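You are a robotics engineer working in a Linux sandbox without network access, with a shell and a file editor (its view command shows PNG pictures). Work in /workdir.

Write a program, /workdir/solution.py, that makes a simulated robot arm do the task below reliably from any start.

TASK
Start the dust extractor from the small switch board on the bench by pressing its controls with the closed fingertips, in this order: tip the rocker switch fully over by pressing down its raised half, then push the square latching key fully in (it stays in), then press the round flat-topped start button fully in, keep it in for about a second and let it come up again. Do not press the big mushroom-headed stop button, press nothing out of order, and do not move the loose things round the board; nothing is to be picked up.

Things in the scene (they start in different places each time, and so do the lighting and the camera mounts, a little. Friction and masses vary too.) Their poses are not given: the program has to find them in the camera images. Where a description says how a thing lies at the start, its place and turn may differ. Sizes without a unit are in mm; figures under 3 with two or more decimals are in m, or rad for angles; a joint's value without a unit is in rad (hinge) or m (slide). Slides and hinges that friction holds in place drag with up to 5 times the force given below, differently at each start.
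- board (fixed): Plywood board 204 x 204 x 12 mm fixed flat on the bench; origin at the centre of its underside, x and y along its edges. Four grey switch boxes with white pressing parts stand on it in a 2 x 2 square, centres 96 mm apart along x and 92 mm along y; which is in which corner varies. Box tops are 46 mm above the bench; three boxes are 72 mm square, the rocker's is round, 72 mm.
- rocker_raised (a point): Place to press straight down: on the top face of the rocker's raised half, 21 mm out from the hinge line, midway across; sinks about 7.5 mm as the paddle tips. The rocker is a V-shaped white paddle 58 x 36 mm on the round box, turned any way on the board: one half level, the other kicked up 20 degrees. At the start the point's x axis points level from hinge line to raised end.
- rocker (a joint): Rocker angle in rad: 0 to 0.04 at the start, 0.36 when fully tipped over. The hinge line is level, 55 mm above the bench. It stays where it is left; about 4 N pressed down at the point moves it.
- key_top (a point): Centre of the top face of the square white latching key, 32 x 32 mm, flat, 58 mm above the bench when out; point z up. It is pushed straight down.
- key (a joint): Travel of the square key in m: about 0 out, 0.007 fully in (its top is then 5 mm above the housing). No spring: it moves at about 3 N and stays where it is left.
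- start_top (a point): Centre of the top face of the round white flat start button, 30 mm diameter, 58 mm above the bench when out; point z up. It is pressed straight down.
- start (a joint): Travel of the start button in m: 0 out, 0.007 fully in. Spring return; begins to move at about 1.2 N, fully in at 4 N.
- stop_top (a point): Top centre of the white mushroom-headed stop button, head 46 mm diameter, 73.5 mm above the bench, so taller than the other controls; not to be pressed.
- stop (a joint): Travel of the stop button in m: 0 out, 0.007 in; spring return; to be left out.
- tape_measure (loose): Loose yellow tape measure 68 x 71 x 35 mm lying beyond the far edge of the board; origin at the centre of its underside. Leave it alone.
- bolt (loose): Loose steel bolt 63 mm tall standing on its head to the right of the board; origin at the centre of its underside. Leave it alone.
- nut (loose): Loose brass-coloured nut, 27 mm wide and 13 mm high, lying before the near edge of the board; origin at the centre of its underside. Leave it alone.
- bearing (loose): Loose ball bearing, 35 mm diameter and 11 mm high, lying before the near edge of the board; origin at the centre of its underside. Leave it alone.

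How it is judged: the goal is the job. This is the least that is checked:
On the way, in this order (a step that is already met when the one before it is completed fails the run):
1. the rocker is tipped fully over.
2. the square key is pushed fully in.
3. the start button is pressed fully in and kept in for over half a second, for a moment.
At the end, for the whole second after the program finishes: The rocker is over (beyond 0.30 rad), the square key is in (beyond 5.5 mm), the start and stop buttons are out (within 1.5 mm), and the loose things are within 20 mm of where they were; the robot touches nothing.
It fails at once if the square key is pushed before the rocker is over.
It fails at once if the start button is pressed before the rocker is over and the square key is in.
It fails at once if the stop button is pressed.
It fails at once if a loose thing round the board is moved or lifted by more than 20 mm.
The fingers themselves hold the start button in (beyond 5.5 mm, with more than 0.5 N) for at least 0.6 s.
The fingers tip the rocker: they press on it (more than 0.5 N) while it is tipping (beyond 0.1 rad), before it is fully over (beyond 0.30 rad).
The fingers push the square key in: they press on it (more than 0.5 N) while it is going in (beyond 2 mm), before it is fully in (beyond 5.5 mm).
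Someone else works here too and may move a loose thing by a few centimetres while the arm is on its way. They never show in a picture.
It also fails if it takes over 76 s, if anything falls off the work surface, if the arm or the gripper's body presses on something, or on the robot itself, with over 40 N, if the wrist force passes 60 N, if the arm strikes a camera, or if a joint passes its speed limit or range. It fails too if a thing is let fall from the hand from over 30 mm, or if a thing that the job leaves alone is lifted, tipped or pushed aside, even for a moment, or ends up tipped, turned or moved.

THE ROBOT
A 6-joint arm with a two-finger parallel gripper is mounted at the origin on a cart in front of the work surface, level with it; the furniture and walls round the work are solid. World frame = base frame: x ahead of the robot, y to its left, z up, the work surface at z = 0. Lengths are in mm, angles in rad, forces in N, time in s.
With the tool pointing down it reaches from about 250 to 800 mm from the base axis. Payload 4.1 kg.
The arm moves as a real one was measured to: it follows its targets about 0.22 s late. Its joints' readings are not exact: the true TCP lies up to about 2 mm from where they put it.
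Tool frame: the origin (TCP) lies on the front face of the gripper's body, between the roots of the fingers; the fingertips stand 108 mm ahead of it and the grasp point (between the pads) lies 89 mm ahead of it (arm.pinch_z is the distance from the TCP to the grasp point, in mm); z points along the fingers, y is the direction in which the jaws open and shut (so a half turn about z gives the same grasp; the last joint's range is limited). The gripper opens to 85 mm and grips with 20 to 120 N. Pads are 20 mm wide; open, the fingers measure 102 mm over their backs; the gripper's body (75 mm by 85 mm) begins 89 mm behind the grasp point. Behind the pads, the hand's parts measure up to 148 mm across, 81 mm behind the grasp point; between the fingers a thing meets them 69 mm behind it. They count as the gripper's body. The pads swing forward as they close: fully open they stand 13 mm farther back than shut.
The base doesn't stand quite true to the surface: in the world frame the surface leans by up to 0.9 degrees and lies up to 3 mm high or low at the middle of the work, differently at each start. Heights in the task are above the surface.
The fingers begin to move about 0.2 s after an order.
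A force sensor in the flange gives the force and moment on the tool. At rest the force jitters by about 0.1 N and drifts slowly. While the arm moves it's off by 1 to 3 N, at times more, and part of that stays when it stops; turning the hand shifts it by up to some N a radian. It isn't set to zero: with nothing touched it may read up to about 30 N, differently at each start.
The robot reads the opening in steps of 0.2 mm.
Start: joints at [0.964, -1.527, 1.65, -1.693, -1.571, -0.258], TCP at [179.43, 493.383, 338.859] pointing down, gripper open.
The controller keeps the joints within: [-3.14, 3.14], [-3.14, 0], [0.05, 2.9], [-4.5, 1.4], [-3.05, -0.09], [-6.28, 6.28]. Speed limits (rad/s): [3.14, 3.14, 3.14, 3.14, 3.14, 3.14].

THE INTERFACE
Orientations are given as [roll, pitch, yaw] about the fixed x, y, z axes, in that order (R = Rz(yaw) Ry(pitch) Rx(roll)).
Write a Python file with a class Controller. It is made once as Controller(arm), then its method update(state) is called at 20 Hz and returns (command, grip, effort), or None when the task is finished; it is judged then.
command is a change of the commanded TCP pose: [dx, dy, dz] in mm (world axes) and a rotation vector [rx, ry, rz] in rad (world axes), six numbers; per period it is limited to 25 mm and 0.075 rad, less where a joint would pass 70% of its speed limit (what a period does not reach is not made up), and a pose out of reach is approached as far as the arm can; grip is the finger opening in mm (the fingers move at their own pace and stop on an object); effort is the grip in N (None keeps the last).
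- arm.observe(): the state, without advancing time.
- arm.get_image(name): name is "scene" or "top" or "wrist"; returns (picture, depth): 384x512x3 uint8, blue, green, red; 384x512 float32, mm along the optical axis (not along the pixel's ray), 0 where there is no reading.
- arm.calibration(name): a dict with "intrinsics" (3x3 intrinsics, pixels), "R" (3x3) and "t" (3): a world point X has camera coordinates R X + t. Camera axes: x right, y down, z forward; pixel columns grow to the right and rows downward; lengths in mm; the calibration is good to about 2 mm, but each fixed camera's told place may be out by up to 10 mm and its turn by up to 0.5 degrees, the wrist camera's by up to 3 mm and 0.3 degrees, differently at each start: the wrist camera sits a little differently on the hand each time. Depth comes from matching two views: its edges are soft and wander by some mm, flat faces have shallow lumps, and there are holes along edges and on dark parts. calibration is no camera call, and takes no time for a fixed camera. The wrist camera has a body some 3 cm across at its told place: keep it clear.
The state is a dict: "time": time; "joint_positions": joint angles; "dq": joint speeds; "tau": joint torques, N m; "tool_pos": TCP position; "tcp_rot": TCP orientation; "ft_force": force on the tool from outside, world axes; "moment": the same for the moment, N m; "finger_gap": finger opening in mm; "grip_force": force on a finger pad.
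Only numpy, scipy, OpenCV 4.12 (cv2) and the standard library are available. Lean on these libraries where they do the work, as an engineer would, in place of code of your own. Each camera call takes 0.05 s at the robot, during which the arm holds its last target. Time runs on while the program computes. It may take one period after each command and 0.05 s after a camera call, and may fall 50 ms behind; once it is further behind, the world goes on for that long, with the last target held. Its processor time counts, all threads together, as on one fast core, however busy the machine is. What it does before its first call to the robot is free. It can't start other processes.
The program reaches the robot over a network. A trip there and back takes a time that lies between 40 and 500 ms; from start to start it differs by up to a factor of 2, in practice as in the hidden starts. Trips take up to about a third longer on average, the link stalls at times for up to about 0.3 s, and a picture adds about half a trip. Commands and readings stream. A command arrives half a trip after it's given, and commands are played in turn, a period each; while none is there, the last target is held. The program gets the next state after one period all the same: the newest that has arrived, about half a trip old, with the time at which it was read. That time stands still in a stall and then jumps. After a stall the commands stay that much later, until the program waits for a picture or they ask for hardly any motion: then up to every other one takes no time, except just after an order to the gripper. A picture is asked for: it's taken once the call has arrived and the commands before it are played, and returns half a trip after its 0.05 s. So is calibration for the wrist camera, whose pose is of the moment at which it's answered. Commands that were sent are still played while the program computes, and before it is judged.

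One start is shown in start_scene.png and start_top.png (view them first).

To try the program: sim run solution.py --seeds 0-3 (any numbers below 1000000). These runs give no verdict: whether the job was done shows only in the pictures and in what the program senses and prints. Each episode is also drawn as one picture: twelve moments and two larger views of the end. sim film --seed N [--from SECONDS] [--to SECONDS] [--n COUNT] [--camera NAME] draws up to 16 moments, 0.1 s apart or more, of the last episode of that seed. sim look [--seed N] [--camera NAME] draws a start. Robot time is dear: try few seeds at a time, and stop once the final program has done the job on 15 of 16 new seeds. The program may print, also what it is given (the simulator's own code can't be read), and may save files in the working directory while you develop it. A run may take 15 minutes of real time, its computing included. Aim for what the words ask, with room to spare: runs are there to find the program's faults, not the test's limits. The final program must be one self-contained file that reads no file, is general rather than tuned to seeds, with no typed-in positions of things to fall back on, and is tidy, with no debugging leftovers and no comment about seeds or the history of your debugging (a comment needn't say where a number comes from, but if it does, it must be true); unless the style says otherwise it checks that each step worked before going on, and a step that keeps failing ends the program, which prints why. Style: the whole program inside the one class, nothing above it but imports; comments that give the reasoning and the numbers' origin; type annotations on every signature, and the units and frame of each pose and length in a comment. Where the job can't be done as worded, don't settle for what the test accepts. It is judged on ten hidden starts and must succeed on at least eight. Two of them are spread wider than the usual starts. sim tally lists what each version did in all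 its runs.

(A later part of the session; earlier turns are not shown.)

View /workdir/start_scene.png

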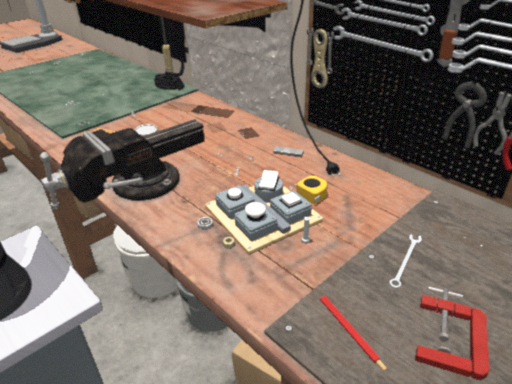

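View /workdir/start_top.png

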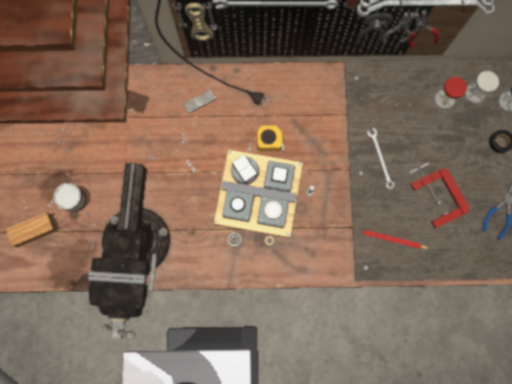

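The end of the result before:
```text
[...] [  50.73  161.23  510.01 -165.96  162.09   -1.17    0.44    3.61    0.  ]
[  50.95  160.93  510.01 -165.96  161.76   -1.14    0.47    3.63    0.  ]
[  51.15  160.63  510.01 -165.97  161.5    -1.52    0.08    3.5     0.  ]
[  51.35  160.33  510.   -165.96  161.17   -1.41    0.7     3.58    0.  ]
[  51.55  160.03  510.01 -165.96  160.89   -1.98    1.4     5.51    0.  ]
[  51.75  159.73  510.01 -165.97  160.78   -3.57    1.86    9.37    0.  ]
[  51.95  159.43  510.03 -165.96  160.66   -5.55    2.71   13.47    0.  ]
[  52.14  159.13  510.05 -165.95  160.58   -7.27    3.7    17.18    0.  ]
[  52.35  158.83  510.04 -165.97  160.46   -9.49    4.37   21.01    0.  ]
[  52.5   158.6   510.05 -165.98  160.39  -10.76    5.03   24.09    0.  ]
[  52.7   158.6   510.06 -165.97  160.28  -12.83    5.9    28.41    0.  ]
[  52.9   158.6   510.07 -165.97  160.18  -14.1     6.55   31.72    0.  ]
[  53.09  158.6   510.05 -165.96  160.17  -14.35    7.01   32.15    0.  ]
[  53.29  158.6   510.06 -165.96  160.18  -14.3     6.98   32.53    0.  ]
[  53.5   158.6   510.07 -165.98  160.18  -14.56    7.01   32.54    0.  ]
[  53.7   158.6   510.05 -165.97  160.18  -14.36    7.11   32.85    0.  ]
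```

```bash
cd /workdir; cat > solution.py <<'E'
from typing import Any, Generator, NamedTuple, Optional

import cv2
import numpy as np
from scipy import ndimage
from scipy.spatial.transform import Rotation


class Controller:
    """Starts the dust extractor: rocker over, square key in, start button for a second.

    A fixed camera finds the board and the wrist camera tells the four controls apart.
    Both work on depth alone, because the arm's shadow makes a white control look grey.
    Each control is pressed straight down until the force sensor feels its end stop,
    and the result is checked from above before the next one is touched.

    Lengths are in mm, angles in rad, forces in N and times in s. Points and poses are
    in the world frame unless a comment says otherwise. The job is written as generators
    that yield one command per period: [dx, dy, dz] in mm and a rotation vector in rad,
    both in world axes.
    """

    class StepFailed(Exception):
        """A step did not work; the message says why."""

    class Control(NamedTuple):
        """What the wrist camera sees standing on one box."""

        centre: np.ndarray  # x, y of its outline's centre (mm, world)
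        axis: np.ndarray  # unit x, y along its longer side (world)
        height: float  # of its middle above the box tops (mm)
        area: float  # of its outline (mm^2)
        squareness: float  # fourfold moment of its outline: 0 for a disc, 0.43 for a square

    # The board, from the task's description (mm).
    BOARD_HALF = 102.0  # half its side
    BOARD_TOP = 12.0  # above the bench
    BOX_HALF = 36.0  # half a box's side
    BOX_TOP = 46.0  # above the bench
    BOX_OFFSET = 47.0  # box centre from board centre, board axes: mean of 96 / 2 and 92 / 2
    BUTTON_OUT = 12.0  # top of key and start button above the box tops: 58 - 46
    BUTTON_IN = 5.0  # the same after their 7 mm of travel
    STOP_OUT = 27.5  # top of the stop button above the box tops: 73.5 - 46
    HINGE = 9.0  # the rocker's hinge line, and its level half, above the box tops: 55 - 46
    ROCKER_END = 19.0  # its raised end above the box tops: 9 + 29 sin(20 deg)
    ROCKER_ARM = 21.0  # from the hinge line to the place to press, level
    ROCKER_KICK = np.radians(20.0)  # between the paddle's halves (rad)

    # The hand points straight down with yaw 0 (world) throughout. Its flat tip, some
    # 20 x 15 mm, fits every control at any turn, and the camera then faces the board.
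    HAND_DOWN = Rotation.from_euler("xyz", [np.pi, 0.0, 0.0])
    FINGERTIP = 108.0  # ahead of the TCP along tool z (mm)
    GRIP = 35.0  # N: enough to keep the empty fingers shut
    # TCP from the board's centre on the bench (mm, world axes). The camera sits 71 mm ahead
    # of the TCP, so from here it sees about 115 mm round that centre past the fingers. The
    # start pose is about as high, so the way here clears the bench's 170 mm vise by 40 mm.
    VIEW_OFFSET = np.array([-77.0, 0.0, 325.0])

    PERIOD = 0.05  # s
    TRAVEL_SPEED = 350.0  # peak in free air (mm/s); the limit is 500
    TURN_SPEED = 1.0  # peak (rad/s); the limit is 1.5
    # Heights from the wrist camera are trusted this far (mm): its told place may be out by
    # 3 mm, and its calibration by another 2.
    HEIGHT_DOUBT = 5.0
    APPROACH_SPEED = 4.0  # mm/s, while the end stop cannot have been reached
    # Against an end stop the force was measured to grow by about 16 N per commanded mm, and
    # to be reported about 0.45 s after the command: this speed (mm/s) overshoots by 9 N.
    CREEP_SPEED = 1.2
    # Forces (N) that only an end stop can give: the most a control may resist (5 x 4 N,
    # 5 x 3 N, and the 4 N spring), plus 5 N for the sensor's error while moving.
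    ROCKER_FORCE = 25.0
    KEY_FORCE = 20.0
    START_FORCE = 9.0
    # The readings must show the start button in for this long (s); the release takes about
    # 0.4 s more to come into effect, which makes up the second asked for.
    HOLD_TIME = 0.65
    TRIES = 3

    def __init__(self, arm: Any) -> None:
        self.arm = arm
        self.state = arm.observe()
        # The commanded TCP pose (mm, world), summed up from the commands given.
        self.target = np.array(self.state["tool_pos"], float)
        self.target_turn = Rotation.from_euler("xyz", self.state["tcp_rot"])
        self.board = np.zeros(2)  # x, y of the board's centre (mm, world), once found
        self.plane = np.zeros(3)  # box tops, once seen: z = a x + b y + c (mm, world)
        self.job = self._run()

    def update(self, state: dict) -> Optional[tuple[np.ndarray, float, float]]:
        """Gives the next command with the fingers shut, or None when the job has ended."""
        self.state = state
        command = next(self.job, None)
        return None if command is None else (command, 0.0, self.GRIP)

    # ------------------------------------------------------------------ the job

    def _run(self) -> Generator[np.ndarray, None, None]:
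        """The three presses in order; a step that keeps failing ends the job."""
        try:
            self.board = self._find_board()
            yield from self._go_to_view()
            if self.state["finger_gap"] > 2.0:
                raise self.StepFailed("the fingers did not shut")
            rocker, key, start = self._find_controls()
            yield from self._tip_rocker(rocker)
            stop_offset = yield from self._push_key(key)
            yield from self._press_start(start, stop_offset)
            self._check_end_state(rocker, key, start)
            print("Done: rocker over, key in, start button pressed and released.")
        except self.StepFailed as failure:
            print(f"Stopped: {failure}.")
            yield from self._glide(np.append(self.target[:2], self.VIEW_OFFSET[2]))

    def _tip_rocker(self, rocker: Control) -> Generator[np.ndarray, None, None]:
        """Presses the raised half down level and checks the paddle's angle."""
        place = rocker.centre + self.ROCKER_ARM * rocker.axis  # x, y (mm, world)
        for attempt in range(self.TRIES):
            yield from self._press(place, self.ROCKER_END, self.HINGE, self.ROCKER_FORCE,
                                   gently=attempt == 0)
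            yield from self._withdraw()
            angle = self._rocker_angle(self._look(), rocker)
            print(f"Rocker seen at {angle:.2f} rad.")
            if angle > 0.32:  # fully over is 0.36; half a mm of depth error makes 0.015
                return
        raise self.StepFailed("the rocker does not tip fully over")

    def _push_key(self, key: Control) -> Generator[np.ndarray, None, float]:
        """Pushes the key in, checks that it stays in, and returns _press's stop offset (mm)."""
        for attempt in range(self.TRIES):
            stop_offset = yield from self._press(key.centre, self.BUTTON_OUT, self.BUTTON_IN,
                                                 self.KEY_FORCE, gently=attempt == 0)
            yield from self._withdraw()
            travel = self.BUTTON_OUT - self._height_at(self._look(), key.centre)
            print(f"Key seen {travel:.1f} mm in.")
            if travel > 6.0:  # of 7 mm, leaving 1 mm for the depth image's lumps
                return stop_offset
        raise self.StepFailed("the square key does not go fully in")

    def _press_start(self, start: Control, key_offset: float) -> Generator[np.ndarray, None, None]:
        """Holds the start button against its end stop for about a second.

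        The hand hides the button meanwhile, so this is checked by feel: button and key end
        at the same height, so the stop must lie where the key's did (key_offset, mm).
        """
        for attempt in range(self.TRIES):
            stop_offset = yield from self._press(
                start.centre, self.BUTTON_OUT, self.BUTTON_IN, self.START_FORCE + 4.0 * attempt,
                gently=False, hold=self.HOLD_TIME)
            yield from self._withdraw()
            short = stop_offset - key_offset  # mm above the height of the key's stop
            print(f"Start button held at {short:+.1f} mm from the height of the key's end stop.")
            if short < 1.5:  # the button counts as in over its last 1.5 mm
                return
        raise self.StepFailed("the start button does not go fully in")

    def _check_end_state(self, rocker: Control, key: Control, start: Control) -> None:
        """Checks that the start button has come up and that the other two have stayed."""
        points = self._look()
        if self._height_at(points, start.centre) < self.BUTTON_OUT - 1.5:
            raise self.StepFailed("the start button did not come up again")
        if self._height_at(points, key.centre) > self.BUTTON_IN + 1.5:
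            raise self.StepFailed("the square key did not stay in")
        if self._rocker_angle(points, rocker) < 0.30:
            raise self.StepFailed("the rocker did not stay over")

    # ------------------------------------------------------------------ pressing

    def _press(self, place: np.ndarray, top: float, bottom: float, limit: float, gently: bool,
               hold: float = 0.0) -> Generator[np.ndarray, None, float]:
        """Presses straight down at place (x, y in mm, world) until an end stop is felt.

        top and bottom are the control's heights above the box tops (mm), out and in. The
        press ends at the force limit (N) or, if done gently, as soon as the force jumps
        above the control's own drag; it is then kept up for hold (s). Returns the stop
        offset: how far above the place expected from the camera the stop lay (mm).
        """
        # TCP heights (mm, world): fingertips on the box top, just clear, and at the end stop.
        z_box = self.plane @ np.append(place, 1.0) + self.FINGERTIP
        z_clear = z_box + top + self.HEIGHT_DOUBT + 2.0
        z_stop = z_box + bottom
        # The last stretch is vertical, from well above the stop button's head.
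        yield from self._glide(np.append(place, z_box + self.STOP_OUT + 20.0))
        yield from self._move(np.append(place, z_clear))
        zero = yield from self._mean_force()

        trace = []  # TCP height (mm, world) and upward force (N) of each reading
        last_time = None
        while True:
            if self.state["time"] == last_time:  # the link has stalled: do not press blind
                yield np.zeros(6)
                continue
            last_time = self.state["time"]
            z, force = self.state["tool_pos"][2], self.state["ft_force"][2] - zero
            trace.append((z, force))
            if force > limit or (gently and self._met_end_stop(np.array(trace))):
                break
            if self.target[2] < z_stop - self.HEIGHT_DOUBT - 3.0:  # 3 mm for the arm's give
                raise self.StepFailed("no end stop was felt where a control was seen")
            near = self.target[2] < z_stop + self.HEIGHT_DOUBT
            step = (self.CREEP_SPEED if near else self.APPROACH_SPEED) * self.PERIOD
            self.target[2] -= step
            yield np.array([0.0, 0.0, -step, 0.0, 0.0, 0.0])

        while self.state["time"] < last_time + hold:
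            if self.state["ft_force"][2] - zero < limit / 2.0:
                raise self.StepFailed("the fingertips lost the button while holding it")
            yield np.zeros(6)
        return z - z_stop

    @staticmethod
    def _met_end_stop(trace: np.ndarray) -> bool:
        """Whether a control that was giving way now resists clearly more than it dragged.

        trace has rows of TCP height (mm, world) and force (N). The drag is read from 1 to
        3 mm back, since an end stop builds up its first 10 N within 0.3 mm. A drag under
        2.5 N may be the sensor's error, in which case nothing has been touched yet.
        """
        z, force = trace[-1]
        drag = trace[(trace[:, 0] > z + 1.0) & (trace[:, 0] < z + 3.0), 1]
        return drag.size > 3 and drag.min() > 2.5 and force > drag.max() + 6.0

    def _mean_force(self) -> Generator[np.ndarray, None, float]:
        """The sensor's upward reading at rest (N); it changes with every move."""
        readings = []
        for _ in range(5):
            yield np.zeros(6)
            readings.append(self.state["ft_force"][2])
        return float(np.mean(readings))

    # ------------------------------------------------------------------ moving

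    def _withdraw(self) -> Generator[np.ndarray, None, None]:
        """Lifts 40 mm straight up, above every control, and returns to the viewing pose."""
        yield from self._glide(self.target + [0.0, 0.0, 40.0])
        yield from self._go_to_view()

    def _go_to_view(self) -> Generator[np.ndarray, None, None]:
        """Moves to where the wrist camera sees all four controls."""
        yield from self._move(np.append(self.board, 0.0) + self.VIEW_OFFSET)

    def _move(self, goal: np.ndarray) -> Generator[np.ndarray, None, None]:
        """Takes the TCP to goal (mm, world) and waits until it has come to rest there."""
        for _ in range(self.TRIES):
            yield from self._glide(goal)
            deadline = self.state["time"] + 2.0  # s: well over lag, trip and a stall together
            while self.state["time"] < deadline:
                turn = Rotation.from_euler("xyz", self.state["tcp_rot"])
                if (np.linalg.norm(self.state["tool_pos"] - goal) < 0.3
                        and (turn * self.HAND_DOWN.inv()).magnitude() < 0.005
                        and np.abs(self.state["dq"]).max() < 0.01):
                    return
                yield np.zeros(6)
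            # The controller drops what a period does not reach, so count from where we are.
            self.target = np.array(self.state["tool_pos"], float)
            self.target_turn = Rotation.from_euler("xyz", self.state["tcp_rot"])
        raise self.StepFailed(f"the hand does not reach {np.round(goal)} mm")

    def _glide(self, goal: np.ndarray) -> Generator[np.ndarray, None, None]:
        """Commands a smooth straight line to goal (TCP, mm, world) with the hand down."""
        change = np.append(goal - self.target, (self.HAND_DOWN * self.target_turn.inv()).as_rotvec())
        # A half cosine peaks at pi / 2 times its mean speed; short moves get 0.6 s.
        duration = max(0.6, np.pi / 2.0 * max(np.linalg.norm(change[:3]) / self.TRAVEL_SPEED,
                                              np.linalg.norm(change[3:]) / self.TURN_SPEED))
        phase = np.linspace(0.0, np.pi, int(np.ceil(duration / self.PERIOD)) + 1)
        for share in -np.diff(np.cos(phase)) / 2.0:
            yield share * change
        self.target, self.target_turn = np.array(goal, float), self.HAND_DOWN

    # ------------------------------------------------------------------ seeing

    def _find_board(self) -> np.ndarray:
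        """The board's centre (x, y in mm, world), searched for all over the arm's reach."""
        for camera in ("top", "top", "scene"):
            score, centre, _ = self._match_board(self._cloud(camera), np.array([500.0, 0.0]),
                                                 np.array([400.0, 700.0]))
            if score > 0.75:  # the board correlates at about 0.9
                return centre
        raise self.StepFailed("the switch board is not to be seen")

    def _find_controls(self) -> tuple[Control, Control, Control]:
        """The rocker (its axis towards the raised end), the key and the start button."""
        for _ in range(self.TRIES):
            points = self._look()
            controls = [self._outline(points, box) for box in self.boxes]
            if any(control is None for control in controls):
                continue
            # The stop button is by far the tallest; the other three differ in area.
            controls.pop(int(np.argmax([control.height for control in controls])))
            start, key, rocker = (controls[i] for i in np.argsort([c.area for c in controls]))
            if self._rocker_angle(points, rocker) > self.ROCKER_KICK / 2.0:
                rocker = rocker._replace(axis=-rocker.axis)
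            # Everything must agree with the description: a mix-up could not be undone.
            areas = np.array([start.area / (np.pi * 15.0**2), key.area / 32.0**2,
                              rocker.area / (58.0 * 36.0)])
            if (np.abs(areas - 1.0).max() < 0.25
                    and key.squareness > start.squareness + 0.08
                    and max(abs(c.height - self.BUTTON_OUT) for c in (key, start)) < 3.0
                    and self._rocker_angle(points, rocker) < 0.1):
                return rocker, key, start
        raise self.StepFailed("the controls cannot be told apart")

    def _look(self) -> np.ndarray:
        """Takes a wrist picture of the board and renews self.boxes and self.plane.

        Returns its points: x, y in the world and z above the box tops (mm). Heights taken
        from the box tops are free of the bench's lean and of the camera's mounting error.
        """
        for _ in range(self.TRIES):
            points = self._cloud("wrist")
            reach = np.array([170.0, 170.0])  # the turned board, and the fixed camera's error
            points = points[(np.abs(points[:, :2] - self.board) < reach).all(axis=1)
                            & (points[:, 2] < 100.0)]  # the fingers are higher than this
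            score, centre, yaw = self._match_board(points, self.board, reach)
            if score > 0.75:
                break
        else:
            raise self.StepFailed("the wrist camera does not see the board")
        corners = yaw + np.pi / 4.0 + np.arange(4) * np.pi / 2.0
        self.boxes = centre + np.sqrt(2.0) * self.BOX_OFFSET * np.c_[np.cos(corners), np.sin(corners)]
        # A ring of 24 to 32 mm round a box's centre is bare lid, but for the rocker's ends.
        radius = np.linalg.norm(points[:, None, :2] - self.boxes, axis=2).min(axis=1)
        self.plane = self._fit_plane(points[(radius > 24.0) & (radius < 32.0)])
        points[:, 2] -= points[:, :2] @ self.plane[:2] + self.plane[2]
        return points

    def _outline(self, points: np.ndarray, box: np.ndarray) -> Optional[Control]:
        """Measures what stands on the box at x, y (mm, world), from _look's points."""
        half = 45  # mm, in 1 mm cells: the box with a margin
        heights = cv2.medianBlur(self._height_map(points, box, np.array([half, half]), 1.0), 3)
        height = float(np.median(heights[half - 7:half + 8, half - 7:half + 8]))
        # Edges are soft: cutting at two thirds of the height leaves out the low bezels.
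        labels, _ = ndimage.label(heights > height * 2.0 / 3.0)
        if height < self.BUTTON_IN or labels[half, half] == 0:
            return None
        cells = np.argwhere(ndimage.binary_fill_holes(labels == labels[half, half])) - half
        spread = (cells - cells.mean(axis=0)) @ [1.0, 1.0j]  # from the centre, as x + i y (mm)
        heading = np.angle(np.sum(spread**2)) / 2.0  # of the principal axis (rad, world)
        return self.Control(box + cells.mean(axis=0), np.array([np.cos(heading), np.sin(heading)]),
                            height, float(len(cells)),
                            float(abs(np.sum(spread**4)) / np.sum(np.abs(spread)**4)))

    def _rocker_angle(self, points: np.ndarray, rocker: Control) -> float:
        """How far the half along rocker.axis has gone down (rad), from _look's points."""
        arm = 18.0  # mm from the hinge line: far out, yet clear of the soft end of the paddle
        rise = (self._height_at(points, rocker.centre + arm * rocker.axis)
                - self._height_at(points, rocker.centre - arm * rocker.axis))
        # The two halves stand equally high when the paddle is half way over.
        return float(self.ROCKER_KICK / 2.0 - np.arctan(rise / (2.0 * arm)))

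    def _height_at(self, points: np.ndarray, place: np.ndarray) -> float:
        """Height above the box tops (mm) of _look's points within 6 mm of x, y (mm, world)."""
        near = np.linalg.norm(points[:, :2] - place, axis=1) < 6.0
        if near.sum() < 10:
            raise self.StepFailed("the wrist camera has no depth on a control")
        return float(np.median(points[near, 2]))

    def _match_board(self, points: np.ndarray, middle: np.ndarray,
                     reach: np.ndarray) -> tuple[float, np.ndarray, float]:
        """Fits the board's relief to points (mm, world) within middle +- reach (x, y in mm).

        Returns the correlation, the board's centre (x, y in mm, world) and its yaw (rad).
        The relief is the same after a quarter turn, so the yaw is known up to that.
        """
        cell, half = 4.0, 32  # mm per cell; the model reaches 32 cells, so it includes bench
        heights = self._height_map(points, middle, np.round(reach / cell).astype(int), cell)
        x, y = np.mgrid[-half:half + 1, -half:half + 1] * cell
        best = (-1.0, middle, 0.0)
        for yaw in np.radians(np.arange(0.0, 90.0, 3.0)):
            # u, v: from the nearest box's centre (mm, board axes).
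            u = np.abs(x * np.cos(yaw) + y * np.sin(yaw)) - self.BOX_OFFSET
            v = np.abs(y * np.cos(yaw) - x * np.sin(yaw)) - self.BOX_OFFSET
            model = np.select(
                [np.hypot(u, v) < 19.0,  # a control of average size
                 np.maximum(np.abs(u), np.abs(v)) < self.BOX_HALF,
                 np.maximum(u, v) < self.BOARD_HALF - self.BOX_OFFSET],
                [self.BOX_TOP + self.BUTTON_OUT, self.BOX_TOP, self.BOARD_TOP]).astype(np.float32)
            model = cv2.GaussianBlur(model, (0, 0), 1.2)  # as soft as the depth's edges
            fit = cv2.matchTemplate(heights, model, cv2.TM_CCOEFF_NORMED)
            _, score, _, (column, row) = cv2.minMaxLoc(fit)
            if score > best[0]:
                best = (score, middle + (np.array([row, column]) - np.array(fit.shape) // 2) * cell, yaw)
        return best

    @staticmethod
    def _height_map(points: np.ndarray, middle: np.ndarray, half: np.ndarray, cell: float) -> np.ndarray:
        """Mean z of points (mm) on a grid of cell (mm), half cells each way round middle.

        middle is x, y (mm, world); rows run along world x and columns along world y. Holes
        take the nearest reading, and the floor and tall things are clipped so that they do
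        not outweigh the board.
        """
        shape = tuple(2 * half + 1)
        index = np.round((points[:, :2] - middle) / cell).astype(int) + half
        inside = ((index >= 0) & (index < shape)).all(axis=1)
        flat = np.ravel_multi_index(index[inside].T, shape)
        count = np.bincount(flat, minlength=np.prod(shape)).reshape(shape)
        total = np.bincount(flat, np.clip(points[inside, 2], -20.0, 100.0), count.size).reshape(shape)
        nearest = ndimage.distance_transform_edt(count == 0, return_distances=False, return_indices=True)
        return (total / np.maximum(count, 1))[tuple(nearest)].astype(np.float32)

    @staticmethod
    def _fit_plane(points: np.ndarray) -> np.ndarray:
        """a, b, c of the near-level plane z = a x + b y + c through most points (mm, world)."""
        terms = np.c_[points[:, :2], np.ones(len(points))]
        plane = np.array([0.0, 0.0, np.median(points[:, 2])])
        for tolerance in (4.0, 2.5, 1.5):  # mm: from the bench's lean down to the depth's lumps
            close = np.abs(terms @ plane - points[:, 2]) < tolerance
            plane = np.linalg.lstsq(terms[close], points[close, 2], rcond=None)[0]
        return plane

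    def _cloud(self, camera: str) -> np.ndarray:
        """Takes a picture and returns its depth readings as points (mm, world)."""
        _, depth = self.arm.get_image(camera)
        calibration = self.arm.calibration(camera)
        rows, columns = np.nonzero(depth > 0)
        rays = np.c_[columns, rows, np.ones(len(rows))] @ np.linalg.inv(calibration["intrinsics"]).T
        return (rays * depth[rows, columns, None] - calibration["t"]) @ calibration["R"]
E
sed -i 's|^        self.plane = np.zeros(3)  # box tops|        self.boxes = np.zeros((4, 2))  # x, y of the boxes'"'"' centres (mm, world), once seen\n&|' solution.py
cat > off.py <<'E'
import pickle,glob,numpy as np
from solution import Controller as C
class A:
    def __init__(s,d,k): s.d=dict(d); s.d['wrist']=d[k]
    def observe(s): return dict(tool_pos=np.zeros(3),tcp_rot=np.zeros(3))
    def get_image(s,n): return s.d[n][:2]
    def calibration(s,n): return s.d[n][2]
for f in sorted(glob.glob('data/w_*')):
    d=pickle.load(open(f,'rb'))
    for k in ('w0','w1'):
        c=C(A(d,k));c.board=c._find_board();r=c._find_controls();print(c.board,c._rocker_angle(c._look(),r[0]))
        for x in r:print('  ',x)
for f in sorted(glob.glob('data/p*')):
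    c=C(A(pickle.load(open(f,'rb')),'wrist'))
    for n in('top','scene'):
        P=c._cloud(n);b=c._match_board(P,np.array([500.,0]),np.array([400.,700]));print(n,b)
        Q=P.copy();Q[np.linalg.norm(Q[:,:2]-b[1],axis=1)<150,2]=3;print('  without board',c._match_board(Q,np.array([500.,0]),np.array([400.,700])))
E
python3 off.py
# instrumented copy for development: same program plus a state log
cat > mk.sh <<'E'
cp solution.py dev.py; cat >> dev.py <<'F'

import pickle
_B=Controller
class Controller(_B):
    def __init__(s,arm):
        s.L=[];s.ph=0;s.n=0;super().__init__(arm)
    def update(s,st):
        r=super().update(st)
        s.L.append(np.r_[st['time'],s.ph,s.target[2],st['tool_pos'],st['ft_force'],st['finger_gap']])
        if r is None:
            L=np.array(s.L);np.save('data/L_%d_%d.npy'%(s.board[0],-s.board[1]),L)
            print('board',s.board,'max state gap %.2f'%np.diff(L[:,0]).max())
            for (i,z0,name,off) in s.ev:
                W=L[max(i-150,0):i+45];F=W[:,8]-z0;zs=W[:,5];zb=zs.min()
                m=(zs>zb+2)&(zs<zb+4)&(np.arange(len(W))<np.argmin(zs))
                T=W[zs<zb+0.45,0];T2=W[zs<zb+1.9,0]
                print('  press: offset %.1f drag %.1f peak %.1f  bottom %.2fs  last1.5mm %.2fs gap %.1f'%(off,np.median(F[m]),F.max(),T[-1]-T[0],T2[-1]-T2[0],W[:,9].max()))
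        return r
    ev=[]
    def _mean_force(s):
        s.z0=yield from super()._mean_force();return s.z0
    def _press(s,*a,**k):
        r=yield from super()._press(*a,**k);s.ev=s.ev+[(len(s.L),s.z0,'',r)];return r
    def _find_controls(s):
        r=super()._find_controls();print('areas',[c.area for c in r],'sq',[round(c.squareness,2) for c in r],'h',[round(c.height,1) for c in r]);return r
F
E
sh mk.sh; sim run dev.py --seeds 0-2
```

```text
[ 484. -108.] 0.021303314179566657
   Control(centre=array([445.46025613, -48.91861649]), axis=array([0.3746309 , 0.92717404]), height=9.169897079467773, area=2182.0, squareness=0.02900514245460374)
   Control(centre=array([ 418.65776327, -138.30276108]), axis=array([ 0.03689613, -0.99931911]), height=11.767022132873535, area=985.0, squareness=0.39609283601150685)
   Control(centre=array([ 510.44403935, -165.67800046]), axis=array([0.99032859, 0.13874179]), height=12.076226234436035, area=660.0, squareness=0.0027989896221985396)
[ 484. -108.] -0.0013619531948667607
   Control(centre=array([445.4423657 , -48.82028076]), axis=array([0.36996917, 0.92904403]), height=9.316040992736816, area=2195.0, squareness=0.03972426488567263)
   Control(centre=array([ 418.37132256, -138.80738558]), axis=array([0.32628986, 0.94526977]), height=11.574094772338867, area=1034.0, squareness=0.3651025417419447)
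   Control(centre=array([ 510.18907339, -166.46427732]), axis=array([0.88610168, 0.4634909 ]), height=12.012924194335938, area=681.0, squareness=0.05134495977015621)
[ 492. -200.] 0.032045296379975136
   Control(centre=array([ 502.71491086, -263.39305529]), axis=array([-0.98909093,  0.14730628]), height=9.396711349487305, area=2091.0, squareness=0.08811532085820566)
   Control(centre=array([ 465.94465817, -134.80379903]), axis=array([ 0.2715661 , -0.96241979]), height=11.69498348236084, area=1001.0, squareness=0.3861895299978985)
   Control(centre=array([ 420.32881822, -214.96691349]), axis=array([0.97547242, 0.22012168]), height=12.013212203979492, area=656.0, squareness=0.13204511815296566)
[ 492. -200.] 0.027864652601679973
   Control(centre=array([ 502.73348289, -263.80384635]), axis=array([-0.98758822,  0.1570653 ]), height=9.6080904006958, area=2146.0, squareness=0.07770659733853837)
   Control(centre=array([ 465.39012626, -135.14651133]), axis=array([0.94589582, 0.3244705 ]), height=11.565375328063965, area=1018.0, squareness=0.38425482736543165)
   Control(centre=array([ 419.40855387, -215.28055787]), axis=array([0.77269846, 0.63477325]), height=11.991782188415527, area=698.0, squareness=0.057625199867799036)
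[ 620. -216.] 0.008523256940964341
   Control(centre=array([ 641.21127571, -275.66833757]), axis=array([ 0.04541946, -0.998968  ]), height=9.059456825256348, area=2128.0, squareness=0.10463456669645099)
   Control(centre=array([ 554.75097838, -232.62567447]), axis=array([ 0.96676669, -0.25566024]), height=11.520373344421387, area=966.0, squareness=0.43509311477187107)
   Control(centre=array([ 595.49435538, -149.75258174]), axis=array([0.58837177, 0.80859054]), height=11.98891544342041, area=645.0, squareness=0.07849882479364104)
[ 620. -216.] 0.008523626140908014
   Control(centre=array([ 641.20595556, -276.23435873]), axis=array([ 0.07816134, -0.99694072]), height=9.207674026489258, area=2154.0, squareness=0.11835233662698495)
   Control(centre=array([ 554.83130986, -232.77899764]), axis=array([ 0.58155967, -0.81350375]), height=11.648388862609863, area=953.0, squareness=0.3746142166446467)
   Control(centre=array([ 595.82629046, -150.36146386]), axis=array([ 0.42938711, -0.90312054]), height=12.008193969726562, area=642.0, squareness=0.02115473523614666)
top (0.946235179901123, array([ 484., -112.]), np.float64(1.2566370614359172))
  without board (0.6830452084541321, array([364., 148.]), np.float64(0.7853981633974483))
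scene (0.6436365246772766, array([ 476., -116.]), np.float64(1.1519173063162575))
  without board (0.594965934753418, array([276., 124.]), np.float64(0.5235987755982988))
top (0.9004205465316772, array([ 536., -116.]), np.float64(0.5235987755982988))
  without board (0.6690111756324768, array([348., 164.]), np.float64(0.7853981633974483))
scene (0.7237224578857422, array([ 552., -124.]), np.float64(0.47123889803846897))
  without board (0.6088619232177734, array([272., 132.]), np.float64(0.5235987755982988))
seed 0: ran (48.3 s, 0.05 s of it while the program computed)
  peaks (forces smoothed over 0.04 s; joint_speed as a share of its limit): {'wrist_N': 25.6, 'joint_speed': 0.33}
  printed:
    areas [2167.0, 946.0, 648.0] sq [0.06, 0.44, 0.03] h [9.2, 12.0, 11.8]
    Rocker seen at 0.36 rad.
    Key seen 7.1 mm in.
    Start button held at +0.5 mm from the height of the key's end stop.
    Done: rocker over, key in, start button pressed and released.
    board [ 484. -108.] max state gap 0.68
      press: offset -2.6 drag 10.8 peak 22.9  bottom 0.81s  last1.5mm 2.11s gap 0.0
      press: offset -1.9 drag 3.5 peak 16.5  bottom 0.89s  last1.5mm 2.15s gap 0.0
      press: offset -1.4 drag 3.4 peak 16.0  bottom 1.35s  last1.5mm 2.70s gap 0.0
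seed 1: ran (53.56 s)
  peaks (forces smoothed over 0.04 s; joint_speed as a share of its limit): {'wrist_N': 23.78, 'joint_speed': 0.3}
  printed:
    areas [2191.0, 950.0, 663.0] sq [0.16, 0.43, 0.04] h [9.2, 11.9, 12.1]
    Rocker seen at 0.35 rad.
    Key seen 7.2 mm in.
    Start button held at +0.5 mm from the height of the key's end stop.
    Done: rocker over, key in, start button pressed and released.
    board [ 536. -116.] max state gap 0.66
      press: offset -3.6 drag 12.8 peak 23.9  bottom 0.90s  last1.5mm 2.30s gap 0.0
      press: offset -3.5 drag 7.6 peak 19.9  bottom 0.80s  last1.5mm 2.10s gap 0.0
      press: offset -3.1 drag 2.1 peak 14.9  bottom 1.50s  last1.5mm 2.80s gap 0.0
seed 2: ran (44.27 s, 0.05 s of it while the program computed)
  peaks (forces smoothed over 0.04 s; joint_speed as a share of its limit): {'wrist_N': 20.94, 'joint_speed': 0.34}
  printed:
    areas [2082.0, 1004.0, 704.0] sq [0.06, 0.39, 0.06] h [9.5, 11.8, 11.9]
    Rocker seen at 0.36 rad.
    Key seen 6.9 mm in.
    Start button held at +0.4 mm from the height of the key's end stop.
    Done: rocker over, key in, start button pressed and released.
    board [ 492. -200.] max state gap 0.56
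      press: offset -0.3 drag 6.9 peak 17.4  bottom 0.90s  last1.5mm 2.14s gap 0.0
      press: offset -1.2 drag 4.3 peak 15.5  bottom 0.80s  last1.5mm 2.06s gap 0.0
      press: offset -0.8 drag 2.8 peak 16.8  bottom 1.39s  last1.5mm 2.70s gap 0.0
seed 0 drawn, picture: /workdir/pics/film_9_0.png
seed 1 drawn, picture: /workdir/pics/film_9_1.png
seed 2 drawn, picture: /workdir/pics/film_9_2.png
3 run
```

View /workdir/pics/film_9_1.png

```bash
cd /workdir; python3 -c "
import numpy as np
np.set_printoptions(suppress=True,linewidth=150,precision=2)
L=np.load('data/L_536_116.npy')
for r in L[::12]: print(r[[0,2,3,4,5,6,7,8]])
"
```

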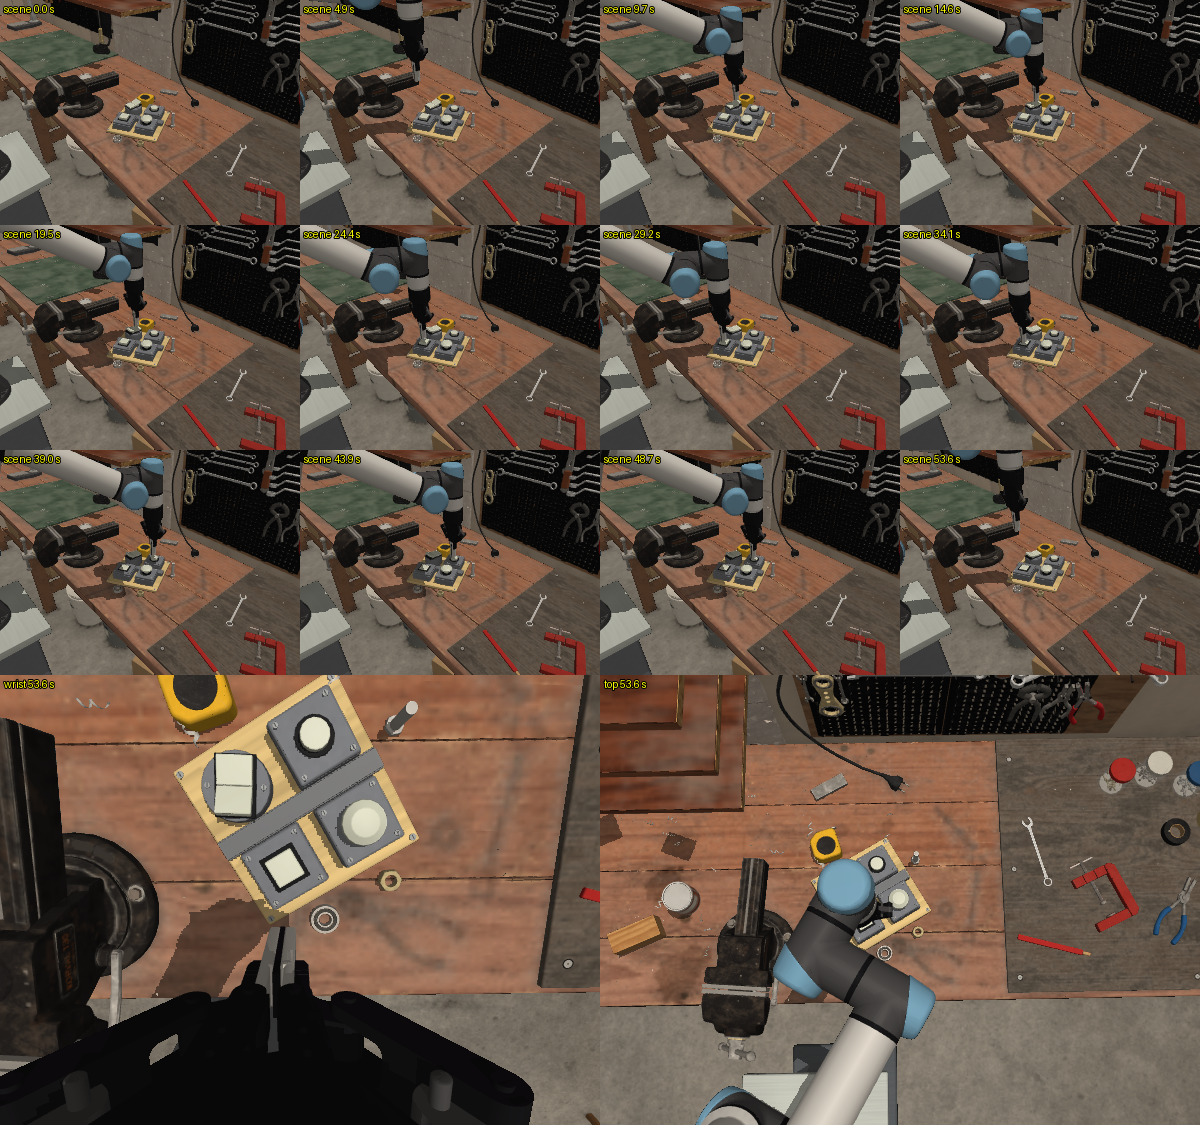

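```text
[  0.   338.86 179.43 493.38 338.86   0.9   -7.64  -3.22]
[  0.88 338.86 182.56 486.63 338.68   0.21  -6.16  -3.48]
[  1.48 338.86 222.98 400.69 337.12   0.9   -6.3   -2.46]
[  2.08 338.86 299.45 237.01 333.32  -0.8   -7.53  -3.44]
[  2.67 338.86 382.35  56.12 329.04  -2.66  -7.72  -2.68]
[  3.27 338.86 441.75 -76.92 326.06  -4.1   -7.28  -3.56]
[   3.88  325.    458.75 -115.41  324.98   -5.54   -6.     -3.85]
[   5.08  325.    465.14 -113.27  319.37   -6.63   -6.94   -2.1 ]
[  5.68 203.38 566.42 -65.73 220.65  -4.51  -6.84  -3.88]
[  6.28 181.88 583.14 -56.8  187.05  -5.86  -7.01  -3.79]
[  6.88 181.68 583.21 -56.77 181.88  -4.48  -6.72  -2.71]
[  7.48 179.28 583.23 -56.75 181.17  -5.2   -7.05  -2.5 ]
[  8.08 176.88 583.21 -56.77 178.79  -4.56  -7.67  -1.89]
[  8.68 174.48 583.23 -56.76 176.4   -5.37  -7.44  -2.4 ]
[  9.28 172.08 583.22 -56.76 174.    -5.15  -7.02  -2.6 ]
[  9.88 169.68 583.23 -56.76 171.6   -5.59  -7.35  -2.43]
[ 10.48 168.96 583.37 -56.77 170.37  -9.26  -6.33   9.37]
[ 11.08 168.24 583.46 -56.8  169.69  -8.01  -5.94   9.53]
[ 11.68 167.52 583.56 -56.78 169.09  -6.79  -6.86   9.01]
[ 12.28 166.8  583.64 -56.8  168.45  -6.03  -6.77   9.52]
[ 12.88 166.08 583.72 -56.81 167.8   -5.58  -6.4   10.32]
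[ 13.48 165.36 583.79 -56.81 167.15  -4.73  -6.38  10.67]
[ 14.08 164.64 583.87 -56.81 166.51  -3.9   -5.66  10.37]
[ 14.68 163.92 583.93 -56.81 165.82  -3.49  -5.54  10.05]
[ 15.28 163.2  583.99 -56.82 165.15  -3.09  -6.06   9.74]
[ 15.88 162.48 584.06 -56.82 164.5   -2.88  -6.04   9.81]
[ 16.48 161.76 584.09 -56.83 163.79  -2.57  -6.63  10.23]
[ 17.08 161.04 584.13 -56.83 163.1   -2.17  -6.4   10.52]
[ 17.68 160.32 584.16 -56.82 162.43  -1.75  -5.82  10.2 ]
[ 18.28 159.6  584.19 -56.81 161.74  -1.02  -5.88  11.62]
[ 18.88 158.88 584.23 -56.83 161.28  -3.05  -5.61  16.11]
[ 19.48 158.88 583.17 -56.74 165.3   -4.93  -8.54  -3.98]
[ 20.08 198.88 572.7  -61.86 208.68  -4.98  -6.7   -3.91]
[  20.68  325.    471.21 -111.2   313.81   -6.85   -8.15   -1.83]
[  21.89  325.    458.99 -115.99  325.     -4.24   -7.68   -3.77]
[  22.49  204.5   471.53 -111.49  256.9    -5.4    -8.09   -1.5 ]
[  23.09  176.    479.24 -106.92  188.76   -5.14   -6.3    -3.21]
[  23.69  176.    479.22 -106.86  176.09   -4.58   -6.94   -2.97]
[  24.29  174.    479.21 -106.83  175.75   -4.88   -7.19   -2.65]
[  24.89  171.6   479.22 -106.84  173.53   -4.89   -7.48   -2.6 ]
[  25.49  169.2   479.22 -106.84  171.13   -4.75   -7.07   -2.93]
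[  26.09  166.8   479.22 -106.84  168.73   -4.42   -7.81   -2.86]
[  26.69  166.08  479.21 -106.86  166.7    -5.07   -7.69   -2.68]
[  27.29  165.36  479.21 -106.84  165.92   -4.64   -7.78   -3.48]
[  27.89  164.64  479.23 -106.84  165.48   -8.32   -6.1     4.69]
[  28.49  163.92  479.23 -106.87  164.83   -7.99   -6.73    4.85]
[  29.09  163.2   479.23 -106.85  164.11   -7.67   -5.88    4.37]
[  29.69  162.48  479.23 -106.85  163.35   -8.03   -5.73    4.54]
[  30.29  161.76  479.21 -106.85  162.63   -8.53   -6.11    4.89]
[  30.89  161.04  479.2  -106.86  161.9    -8.3    -5.1     4.9 ]
[  31.49  160.32  479.21 -106.85  161.19   -9.01   -6.07    4.73]
[  32.09  159.6   479.2  -106.85  160.47   -9.3    -5.55    4.94]
[  32.69  158.88  479.19 -106.85  159.74   -9.85   -6.09    5.23]
[  33.29  158.16  479.2  -106.85  159.01   -9.82   -6.12    5.63]
[  33.89  157.44  479.21 -106.87  158.49  -12.4    -5.19   10.79]
[  34.49  157.44  479.18 -106.82  163.82   -5.14   -7.79   -4.07]
[  35.09  197.44  476.19 -108.47  216.87   -4.08   -7.33   -4.11]
[  35.69  325.    459.56 -115.94  322.68   -4.64   -7.03   -2.91]
[  36.9   325.    459.29 -115.99  324.81   -5.93   -7.74   -2.65]
[  37.5   202.54  551.35 -129.95  250.7    -4.05   -6.21   -2.43]
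[  38.1   174.04  607.2  -137.16  193.15   -4.84   -7.95   -2.69]
[  38.7   174.04  607.74 -137.23  174.27   -4.97   -7.08   -2.31]
[  39.3   172.44  607.73 -137.22  174.01   -4.79   -7.05   -2.08]
[  39.9   170.04  607.73 -137.25  171.95   -5.93   -7.28   -2.79]
[  40.5   167.64  607.74 -137.24  169.56   -5.4    -7.13   -2.47]
[  41.1   165.24  607.74 -137.24  167.18   -4.78   -7.19   -2.62]
[  41.7   164.24  607.74 -137.22  164.91   -5.6    -7.14   -2.28]
[  42.3   163.52  607.75 -137.23  164.16   -5.61   -7.14   -1.36]
[  42.9   162.8   607.74 -137.24  163.46   -6.38   -7.23   -1.72]
[  43.5   162.08  607.72 -137.26  162.76   -6.07   -7.08   -1.28]
[  44.1   161.36  607.72 -137.25  162.05   -6.21   -7.58   -0.92]
[  44.7   160.64  607.72 -137.24  161.36   -6.05   -7.31   -1.58]
[  45.3   159.92  607.73 -137.23  160.65   -6.19   -7.37   -0.56]
[  45.9   159.2   607.72 -137.23  159.93   -6.52   -7.53   -0.32]
[  46.5   158.48  607.71 -137.26  159.22   -7.51   -7.48    0.08]
[  47.1   157.76  607.7  -137.23  158.52   -7.04   -7.26    0.39]
[  47.7   157.04  607.7  -137.24  157.82   -7.27   -7.45    0.75]
[  48.3   156.32  607.69 -137.23  157.1    -7.05   -6.91    2.24]
[  48.9   155.96  607.71 -137.24  156.86  -10.88   -5.41   10.37]
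[  49.5   155.96  607.71 -137.22  156.8   -11.78   -5.32   12.09]
[  50.1   195.96  607.85 -137.3   182.66   -4.76   -7.43   -3.21]
[  50.7   195.96  551.45 -129.74  245.91   -4.48   -7.22   -3.38]
[  51.3   325.    461.33 -116.43  323.34   -5.09   -7.08   -3.09]
```

```bash
cd /workdir; cat > ed.py <<'E'
s=open('solution.py').read()
def rep(a,b):
    global s
    assert s.count(a)==1,a
    s=s.replace(a,b)
rep('''    HEIGHT_DOUBT = 5.0
''','''    SEEN_DOUBT = 5.0
    # Once one end stop has been felt, the next is known this well (mm): what remains is the
    # error of the box tops' fitted slope, and how hard each stop was pressed.
    FELT_DOUBT = 1.0
''')
rep('''    # The readings must show the start button in for this long (s); the release takes about
    # 0.4 s more to come into effect, which makes up the second asked for.
    HOLD_TIME = 0.65
''','''    # The readings must show START_FORCE for this long (s). The force takes about 0.2 s to
    # build up and the release about 0.4 s to take effect, which makes up the second asked for.
    HOLD_TIME = 0.5
''')
rep('''            yield from self._tip_rocker(rocker)
            stop_offset = yield from self._push_key(key)
            yield from self._press_start(start, stop_offset)
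''','''            offset = yield from self._tip_rocker(rocker)
            offset = yield from self._push_key(key, offset)
            yield from self._press_start(start, offset)
''')
a=s.index('    def _tip_rocker');b=s.index('    def _check_end_state')
s=s[:a]+'''    def _tip_rocker(self, rocker: Control) -> Generator[np.ndarray, None, float]:
        """Presses the raised half down level, checks the angle, returns _press's offset (mm)."""
        place = rocker.centre + self.ROCKER_ARM * rocker.axis  # x, y (mm, world)
        for attempt in range(self.TRIES):
            felt = yield from self._press(place, self.ROCKER_END, self.HINGE, None,
                                          self.ROCKER_FORCE, gently=attempt == 0)
            yield from self._withdraw()
            angle = self._rocker_angle(self._look(), rocker)
            print(f"Rocker seen at {angle:.2f} rad.")
            if angle > 0.32:  # fully over is 0.36; half a mm of depth error makes 0.015
                return felt
        raise self.StepFailed("the rocker does not tip fully over")

    def _push_key(self, key: Control, offset: float) -> Generator[np.ndarray, None, float]:
        """Pushes the key in and checks that it stays in; takes and returns _press's offset (mm)."""
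        for attempt in range(self.TRIES):
            felt = yield from self._press(key.centre, self.BUTTON_OUT, self.BUTTON_IN, offset,
                                          self.KEY_FORCE, gently=attempt == 0)
            yield from self._withdraw()
            travel = self.BUTTON_OUT - self._height_at(self._look(), key.centre)
            print(f"Key seen {travel:.1f} mm in.")
            if travel > 6.0:  # of 7 mm, leaving 1 mm for the depth image's lumps
                return felt
        raise self.StepFailed("the square key does not go fully in")

    def _press_start(self, start: Control, offset: float) -> Generator[np.ndarray, None, None]:
        """Holds the start button against its end stop for about a second.

        The hand hides the button meanwhile, so this is checked by feel: button and key end
        at the same height, so _press must find the offset (mm) that it found at the key.
        """
        for attempt in range(self.TRIES):
            limit = self.START_FORCE + 4.0 * attempt  # in case the sensor's error misled us
            felt = yield from self._press(start.centre, self.BUTTON_OUT, self.BUTTON_IN, offset,
                                          limit, gently=False, hold=self.HOLD_TIME)
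            yield from self._withdraw()
            print(f"Start button held at {felt - offset:+.1f} mm from the height of the key's stop.")
            if felt - offset < 1.5:  # the button counts as in over its last 1.5 mm
                return
        raise self.StepFailed("the start button does not go fully in")

'''+s[b:]
a=s.index('    def _press(self');b=s.index('    @staticmethod\n    def _met_end_stop')
s=s[:a]+'''    def _press(self, place: np.ndarray, top: float, bottom: float, offset: Optional[float],
               limit: float, gently: bool, hold: float = 0.0) -> Generator[np.ndarray, None, float]:
        """Presses straight down at place (x, y in mm, world) until an end stop is felt.

        top and bottom are the control's heights above the box tops (mm), out and in. The
        press ends when the force has been over limit (N) for hold (s) or, if done gently,
        as soon as it jumps above the control's own drag. Returns how far above its seen
        height the end stop was felt (mm); offset is the same from an earlier press, if any.
        """
        offset, doubt = (0.0, self.SEEN_DOUBT) if offset is None else (offset, self.FELT_DOUBT)
        # TCP heights (mm, world) with the fingertips on the box top and at the end stop.
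        z_box = self.plane @ np.append(place, 1.0) + self.FINGERTIP + offset
        z_stop = z_box + bottom
        # The last stretch is vertical, from 20 mm above the stop button's head to 3 mm clear.
        yield from self._glide(np.append(place, z_box + self.STOP_OUT + 20.0))
        yield from self._move(np.append(place, z_box + top + doubt + 3.0))
        zero = yield from self._mean_force()

        trace = []  # TCP height (mm, world) and upward force (N) of each reading
        last_time, since, z_felt = None, None, z_stop  # since: when the end stop was met (s)
        while True:
            step = 0.0  # down (mm); none while holding, or blind because the link has stalled
            if self.state["time"] != last_time:
                last_time = self.state["time"]
                z, force = self.state["tool_pos"][2], self.state["ft_force"][2] - zero
                trace.append((z, force))
                if force > limit or (gently and self._met_end_stop(np.array(trace))):
                    if since is None:
                        since, z_felt = last_time, z
                    if last_time - since >= hold:
                        return z_felt - z_stop + offset
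                elif z < z_stop - 2.0 * self.SEEN_DOUBT:
                    raise self.StepFailed("no end stop was felt where a control was seen")
                else:
                    since = None
                    near = self.target[2] < z_stop + doubt
                    step = (self.CREEP_SPEED if near else self.APPROACH_SPEED) * self.PERIOD
            self.target[2] -= step
            yield np.array([0.0, 0.0, -step, 0.0, 0.0, 0.0])

'''+s[b:]
rep('''        for camera in ("top", "top", "scene"):
            score, centre, _ = self._match_board(self._cloud(camera), np.array([500.0, 0.0]),
                                                 np.array([400.0, 700.0]))
            if score > 0.75:  # the board correlates at about 0.9
''','''        middle, reach = np.array([500.0, 0.0]), np.array([400.0, 700.0])  # x, y (mm, world)
        for _ in range(self.TRIES):
            score, centre, _ = self._match_board(self._cloud("top"), middle, reach)
            if score > self.BOARD_SCORE:
''')
rep("            if score > 0.75:\n","            if score > self.BOARD_SCORE:\n")
rep('''    TRIES = 3
''','''    BOARD_SCORE = 0.75  # the board correlates with its model at 0.9, the clutter at under 0.7
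    TRIES = 3
''')
rep("A fixed camera finds","The top camera finds")
rep("and the fixed camera's error","and the top camera's error")
open('solution.py','w').write(s)
E
python3 ed.py; sh mk.sh; sim run dev.py --seeds 11,16,19,22
```

```text
seed 11: ran (38.12 s, 0.05 s of it while the program computed)
  peaks (forces smoothed over 0.04 s; joint_speed as a share of its limit): {'wrist_N': 28.07, 'joint_speed': 0.32}
  printed:
    areas [2193.0, 962.0, 675.0] sq [0.12, 0.42, 0.13] h [9.7, 11.8, 12.3]
    Rocker seen at 0.35 rad.
    Key seen 6.9 mm in.
    Start button held at +0.1 mm from the height of the key's stop.
    Done: rocker over, key in, start button pressed and released.
    board [ 548. -216.] max state gap 0.72
      press: offset 1.5 drag 11.1 peak 23.0  bottom 0.94s  last1.5mm 2.25s gap 0.0
      press: offset 1.4 drag 5.4 peak 15.5  bottom 0.95s  last1.5mm 1.95s gap 0.0
      press: offset 1.5 drag 2.6 peak 14.3  bottom 1.40s  last1.5mm 2.25s gap 0.0
seed 16: ran (40.89 s, 0.13 s of it while the program computed)
  peaks (forces smoothed over 0.04 s; joint_speed as a share of its limit): {'wrist_N': 30.07, 'joint_speed': 0.34}
  printed:
    areas [2158.0, 1019.0, 684.0] sq [0.06, 0.34, 0.06] h [8.9, 11.9, 11.7]
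    Rocker seen at 0.35 rad.
    Key seen 6.8 mm in.
    Start button held at +0.7 mm from the height of the key's stop.
    Done: rocker over, key in, start button pressed and released.
    board [ 504. -248.] max state gap 0.65
      press: offset -2.8 drag 13.7 peak 25.4  bottom 0.95s  last1.5mm 2.20s gap 0.0
      press: offset -3.6 drag 11.9 peak 22.7  bottom 0.90s  last1.5mm 2.20s gap 0.0
      press: offset -2.9 drag 2.2 peak 14.4  bottom 1.30s  last1.5mm 1.80s gap 0.0
seed 19: ran (40.13 s, 0.05 s of it while the program computed)
  peaks (forces smoothed over 0.04 s; joint_speed as a share of its limit): {'wrist_N': 24.85, 'joint_speed': 0.31}
  printed:
    areas [2192.0, 1006.0, 706.0] sq [0.08, 0.43, 0.05] h [9.5, 11.5, 12.1]
    Rocker seen at 0.35 rad.
    Key seen 7.0 mm in.
    Start button held at -0.5 mm from the height of the key's stop.
    Done: rocker over, key in, start button pressed and released.
    board [ 552. -188.] max state gap 0.58
      press: offset -1.9 drag 7.0 peak 16.1  bottom 1.00s  last1.5mm 2.35s gap 0.0
      press: offset -2.0 drag 12.8 peak 23.5  bottom 0.85s  last1.5mm 1.85s gap 0.0
      press: offset -2.5 drag 2.7 peak 15.1  bottom 1.30s  last1.5mm 2.40s gap 0.0
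seed 22: ran (38.32 s, 0.1 s of it while the program computed)
  peaks (forces smoothed over 0.04 s; joint_speed as a share of its limit): {'wrist_N': 25.33, 'joint_speed': 0.31}
  printed:
    areas [2192.0, 954.0, 695.0] sq [0.09, 0.43, 0.05] h [9.2, 12.1, 11.9]
    Rocker seen at 0.33 rad.
    Key seen 6.5 mm in.
    Start button held at -0.2 mm from the height of the key's stop.
    Done: rocker over, key in, start button pressed and released.
    board [ 552. -208.] max state gap 0.71
      press: offset -0.1 drag 9.4 peak 19.8  bottom 1.00s  last1.5mm 2.25s gap 0.0
      press: offset 0.3 drag 12.0 peak 23.3  bottom 0.95s  last1.5mm 1.75s gap 0.0
      press: offset 0.0 drag 2.2 peak 16.9  bottom 1.30s  last1.5mm 2.25s gap 0.0
seed 11 drawn, picture: /workdir/pics/film_13_11.png
seed 16 drawn, picture: /workdir/pics/film_13_16.png
seed 19 drawn, picture: /workdir/pics/film_13_19.png
seed 22 drawn, picture: /workdir/pics/film_13_22.png
4 run
```

```bash
cd /workdir; cat > ed.py <<'E'
s=open('solution.py').read()
def rep(a,b):
    global s
    assert s.count(a)==1,a
    s=s.replace(a,b)
rep('''            if angle > 0.32:  # fully over is 0.36; half a mm of depth error makes 0.015
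''','''            # Fully over is 0.36, and 1 mm of depth error makes 0.03. A gentle press that
            # leaves any doubt is repeated with a force that only the end stop can give.
            if angle > (0.32 if attempt == 0 else 0.30):
''')
rep('''            if travel > 6.0:  # of 7 mm, leaving 1 mm for the depth image's lumps
''','''            # Fully in is 7 mm; as with the rocker, a doubtful gentle press is repeated.
            if travel > (6.0 if attempt == 0 else 5.5):
''')
rep("arm = 18.0  #","arm = 17.0  #")
rep("points within 6 mm of","points within 8 mm of")
rep("place, axis=1) < 6.0","place, axis=1) < 8.0")
open('solution.py','w').write(s)
E
python3 ed.py; sh mk.sh; cp dev.py fault.py; cat >> fault.py <<'E'
    @staticmethod
    def _met_end_stop(trace):
        return (trace[:,1]>3).sum()>8
E
sim run fault.py --seeds 6
```

```text
seed 6: ran (58.81 s, 0.18 s of it while the program computed)
  peaks (forces smoothed over 0.04 s; joint_speed as a share of its limit): {'wrist_N': 29.48, 'joint_speed': 0.28}
  printed:
    numpy/_core/fromnumeric.py:3860: RuntimeWarning: Mean of empty slice.
      return _methods._mean(a, axis=axis, dtype=dtype,
    numpy/_core/_methods.py:144: RuntimeWarning: invalid value encountered in scalar divide
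      ret = ret.dtype.type(ret / rcount)
    areas [2121.0, 952.0, 652.0] sq [0.06, 0.44, 0.04] h [9.2, 11.9, 12.2]
    Rocker seen at 0.02 rad.
    Rocker seen at 0.36 rad.
    Key seen 1.8 mm in.
    Key seen 6.8 mm in.
    Start button held at -0.3 mm from the height of the key's stop.
    Done: rocker over, key in, start button pressed and released.
    board [ 620. -216.] max state gap 0.60
      press: offset 4.9 drag 0.1 peak 9.3  bottom 0.85s  last1.5mm 1.30s gap 0.0
      press: offset -4.2 drag 11.1 peak 27.7  bottom 1.60s  last1.5mm 2.95s gap 0.0
      press: offset 1.0 drag nan peak 26.0  bottom 1.60s  last1.5mm 8.28s gap 0.0
      press: offset -4.8 drag 12.0 peak 23.2  bottom 1.00s  last1.5mm 2.20s gap 0.0
      press: offset -5.1 drag 2.7 peak 13.7  bottom 1.30s  last1.5mm 2.25s gap 0.0
seed 6 drawn, picture: /workdir/pics/film_14_6.png
1 run
```

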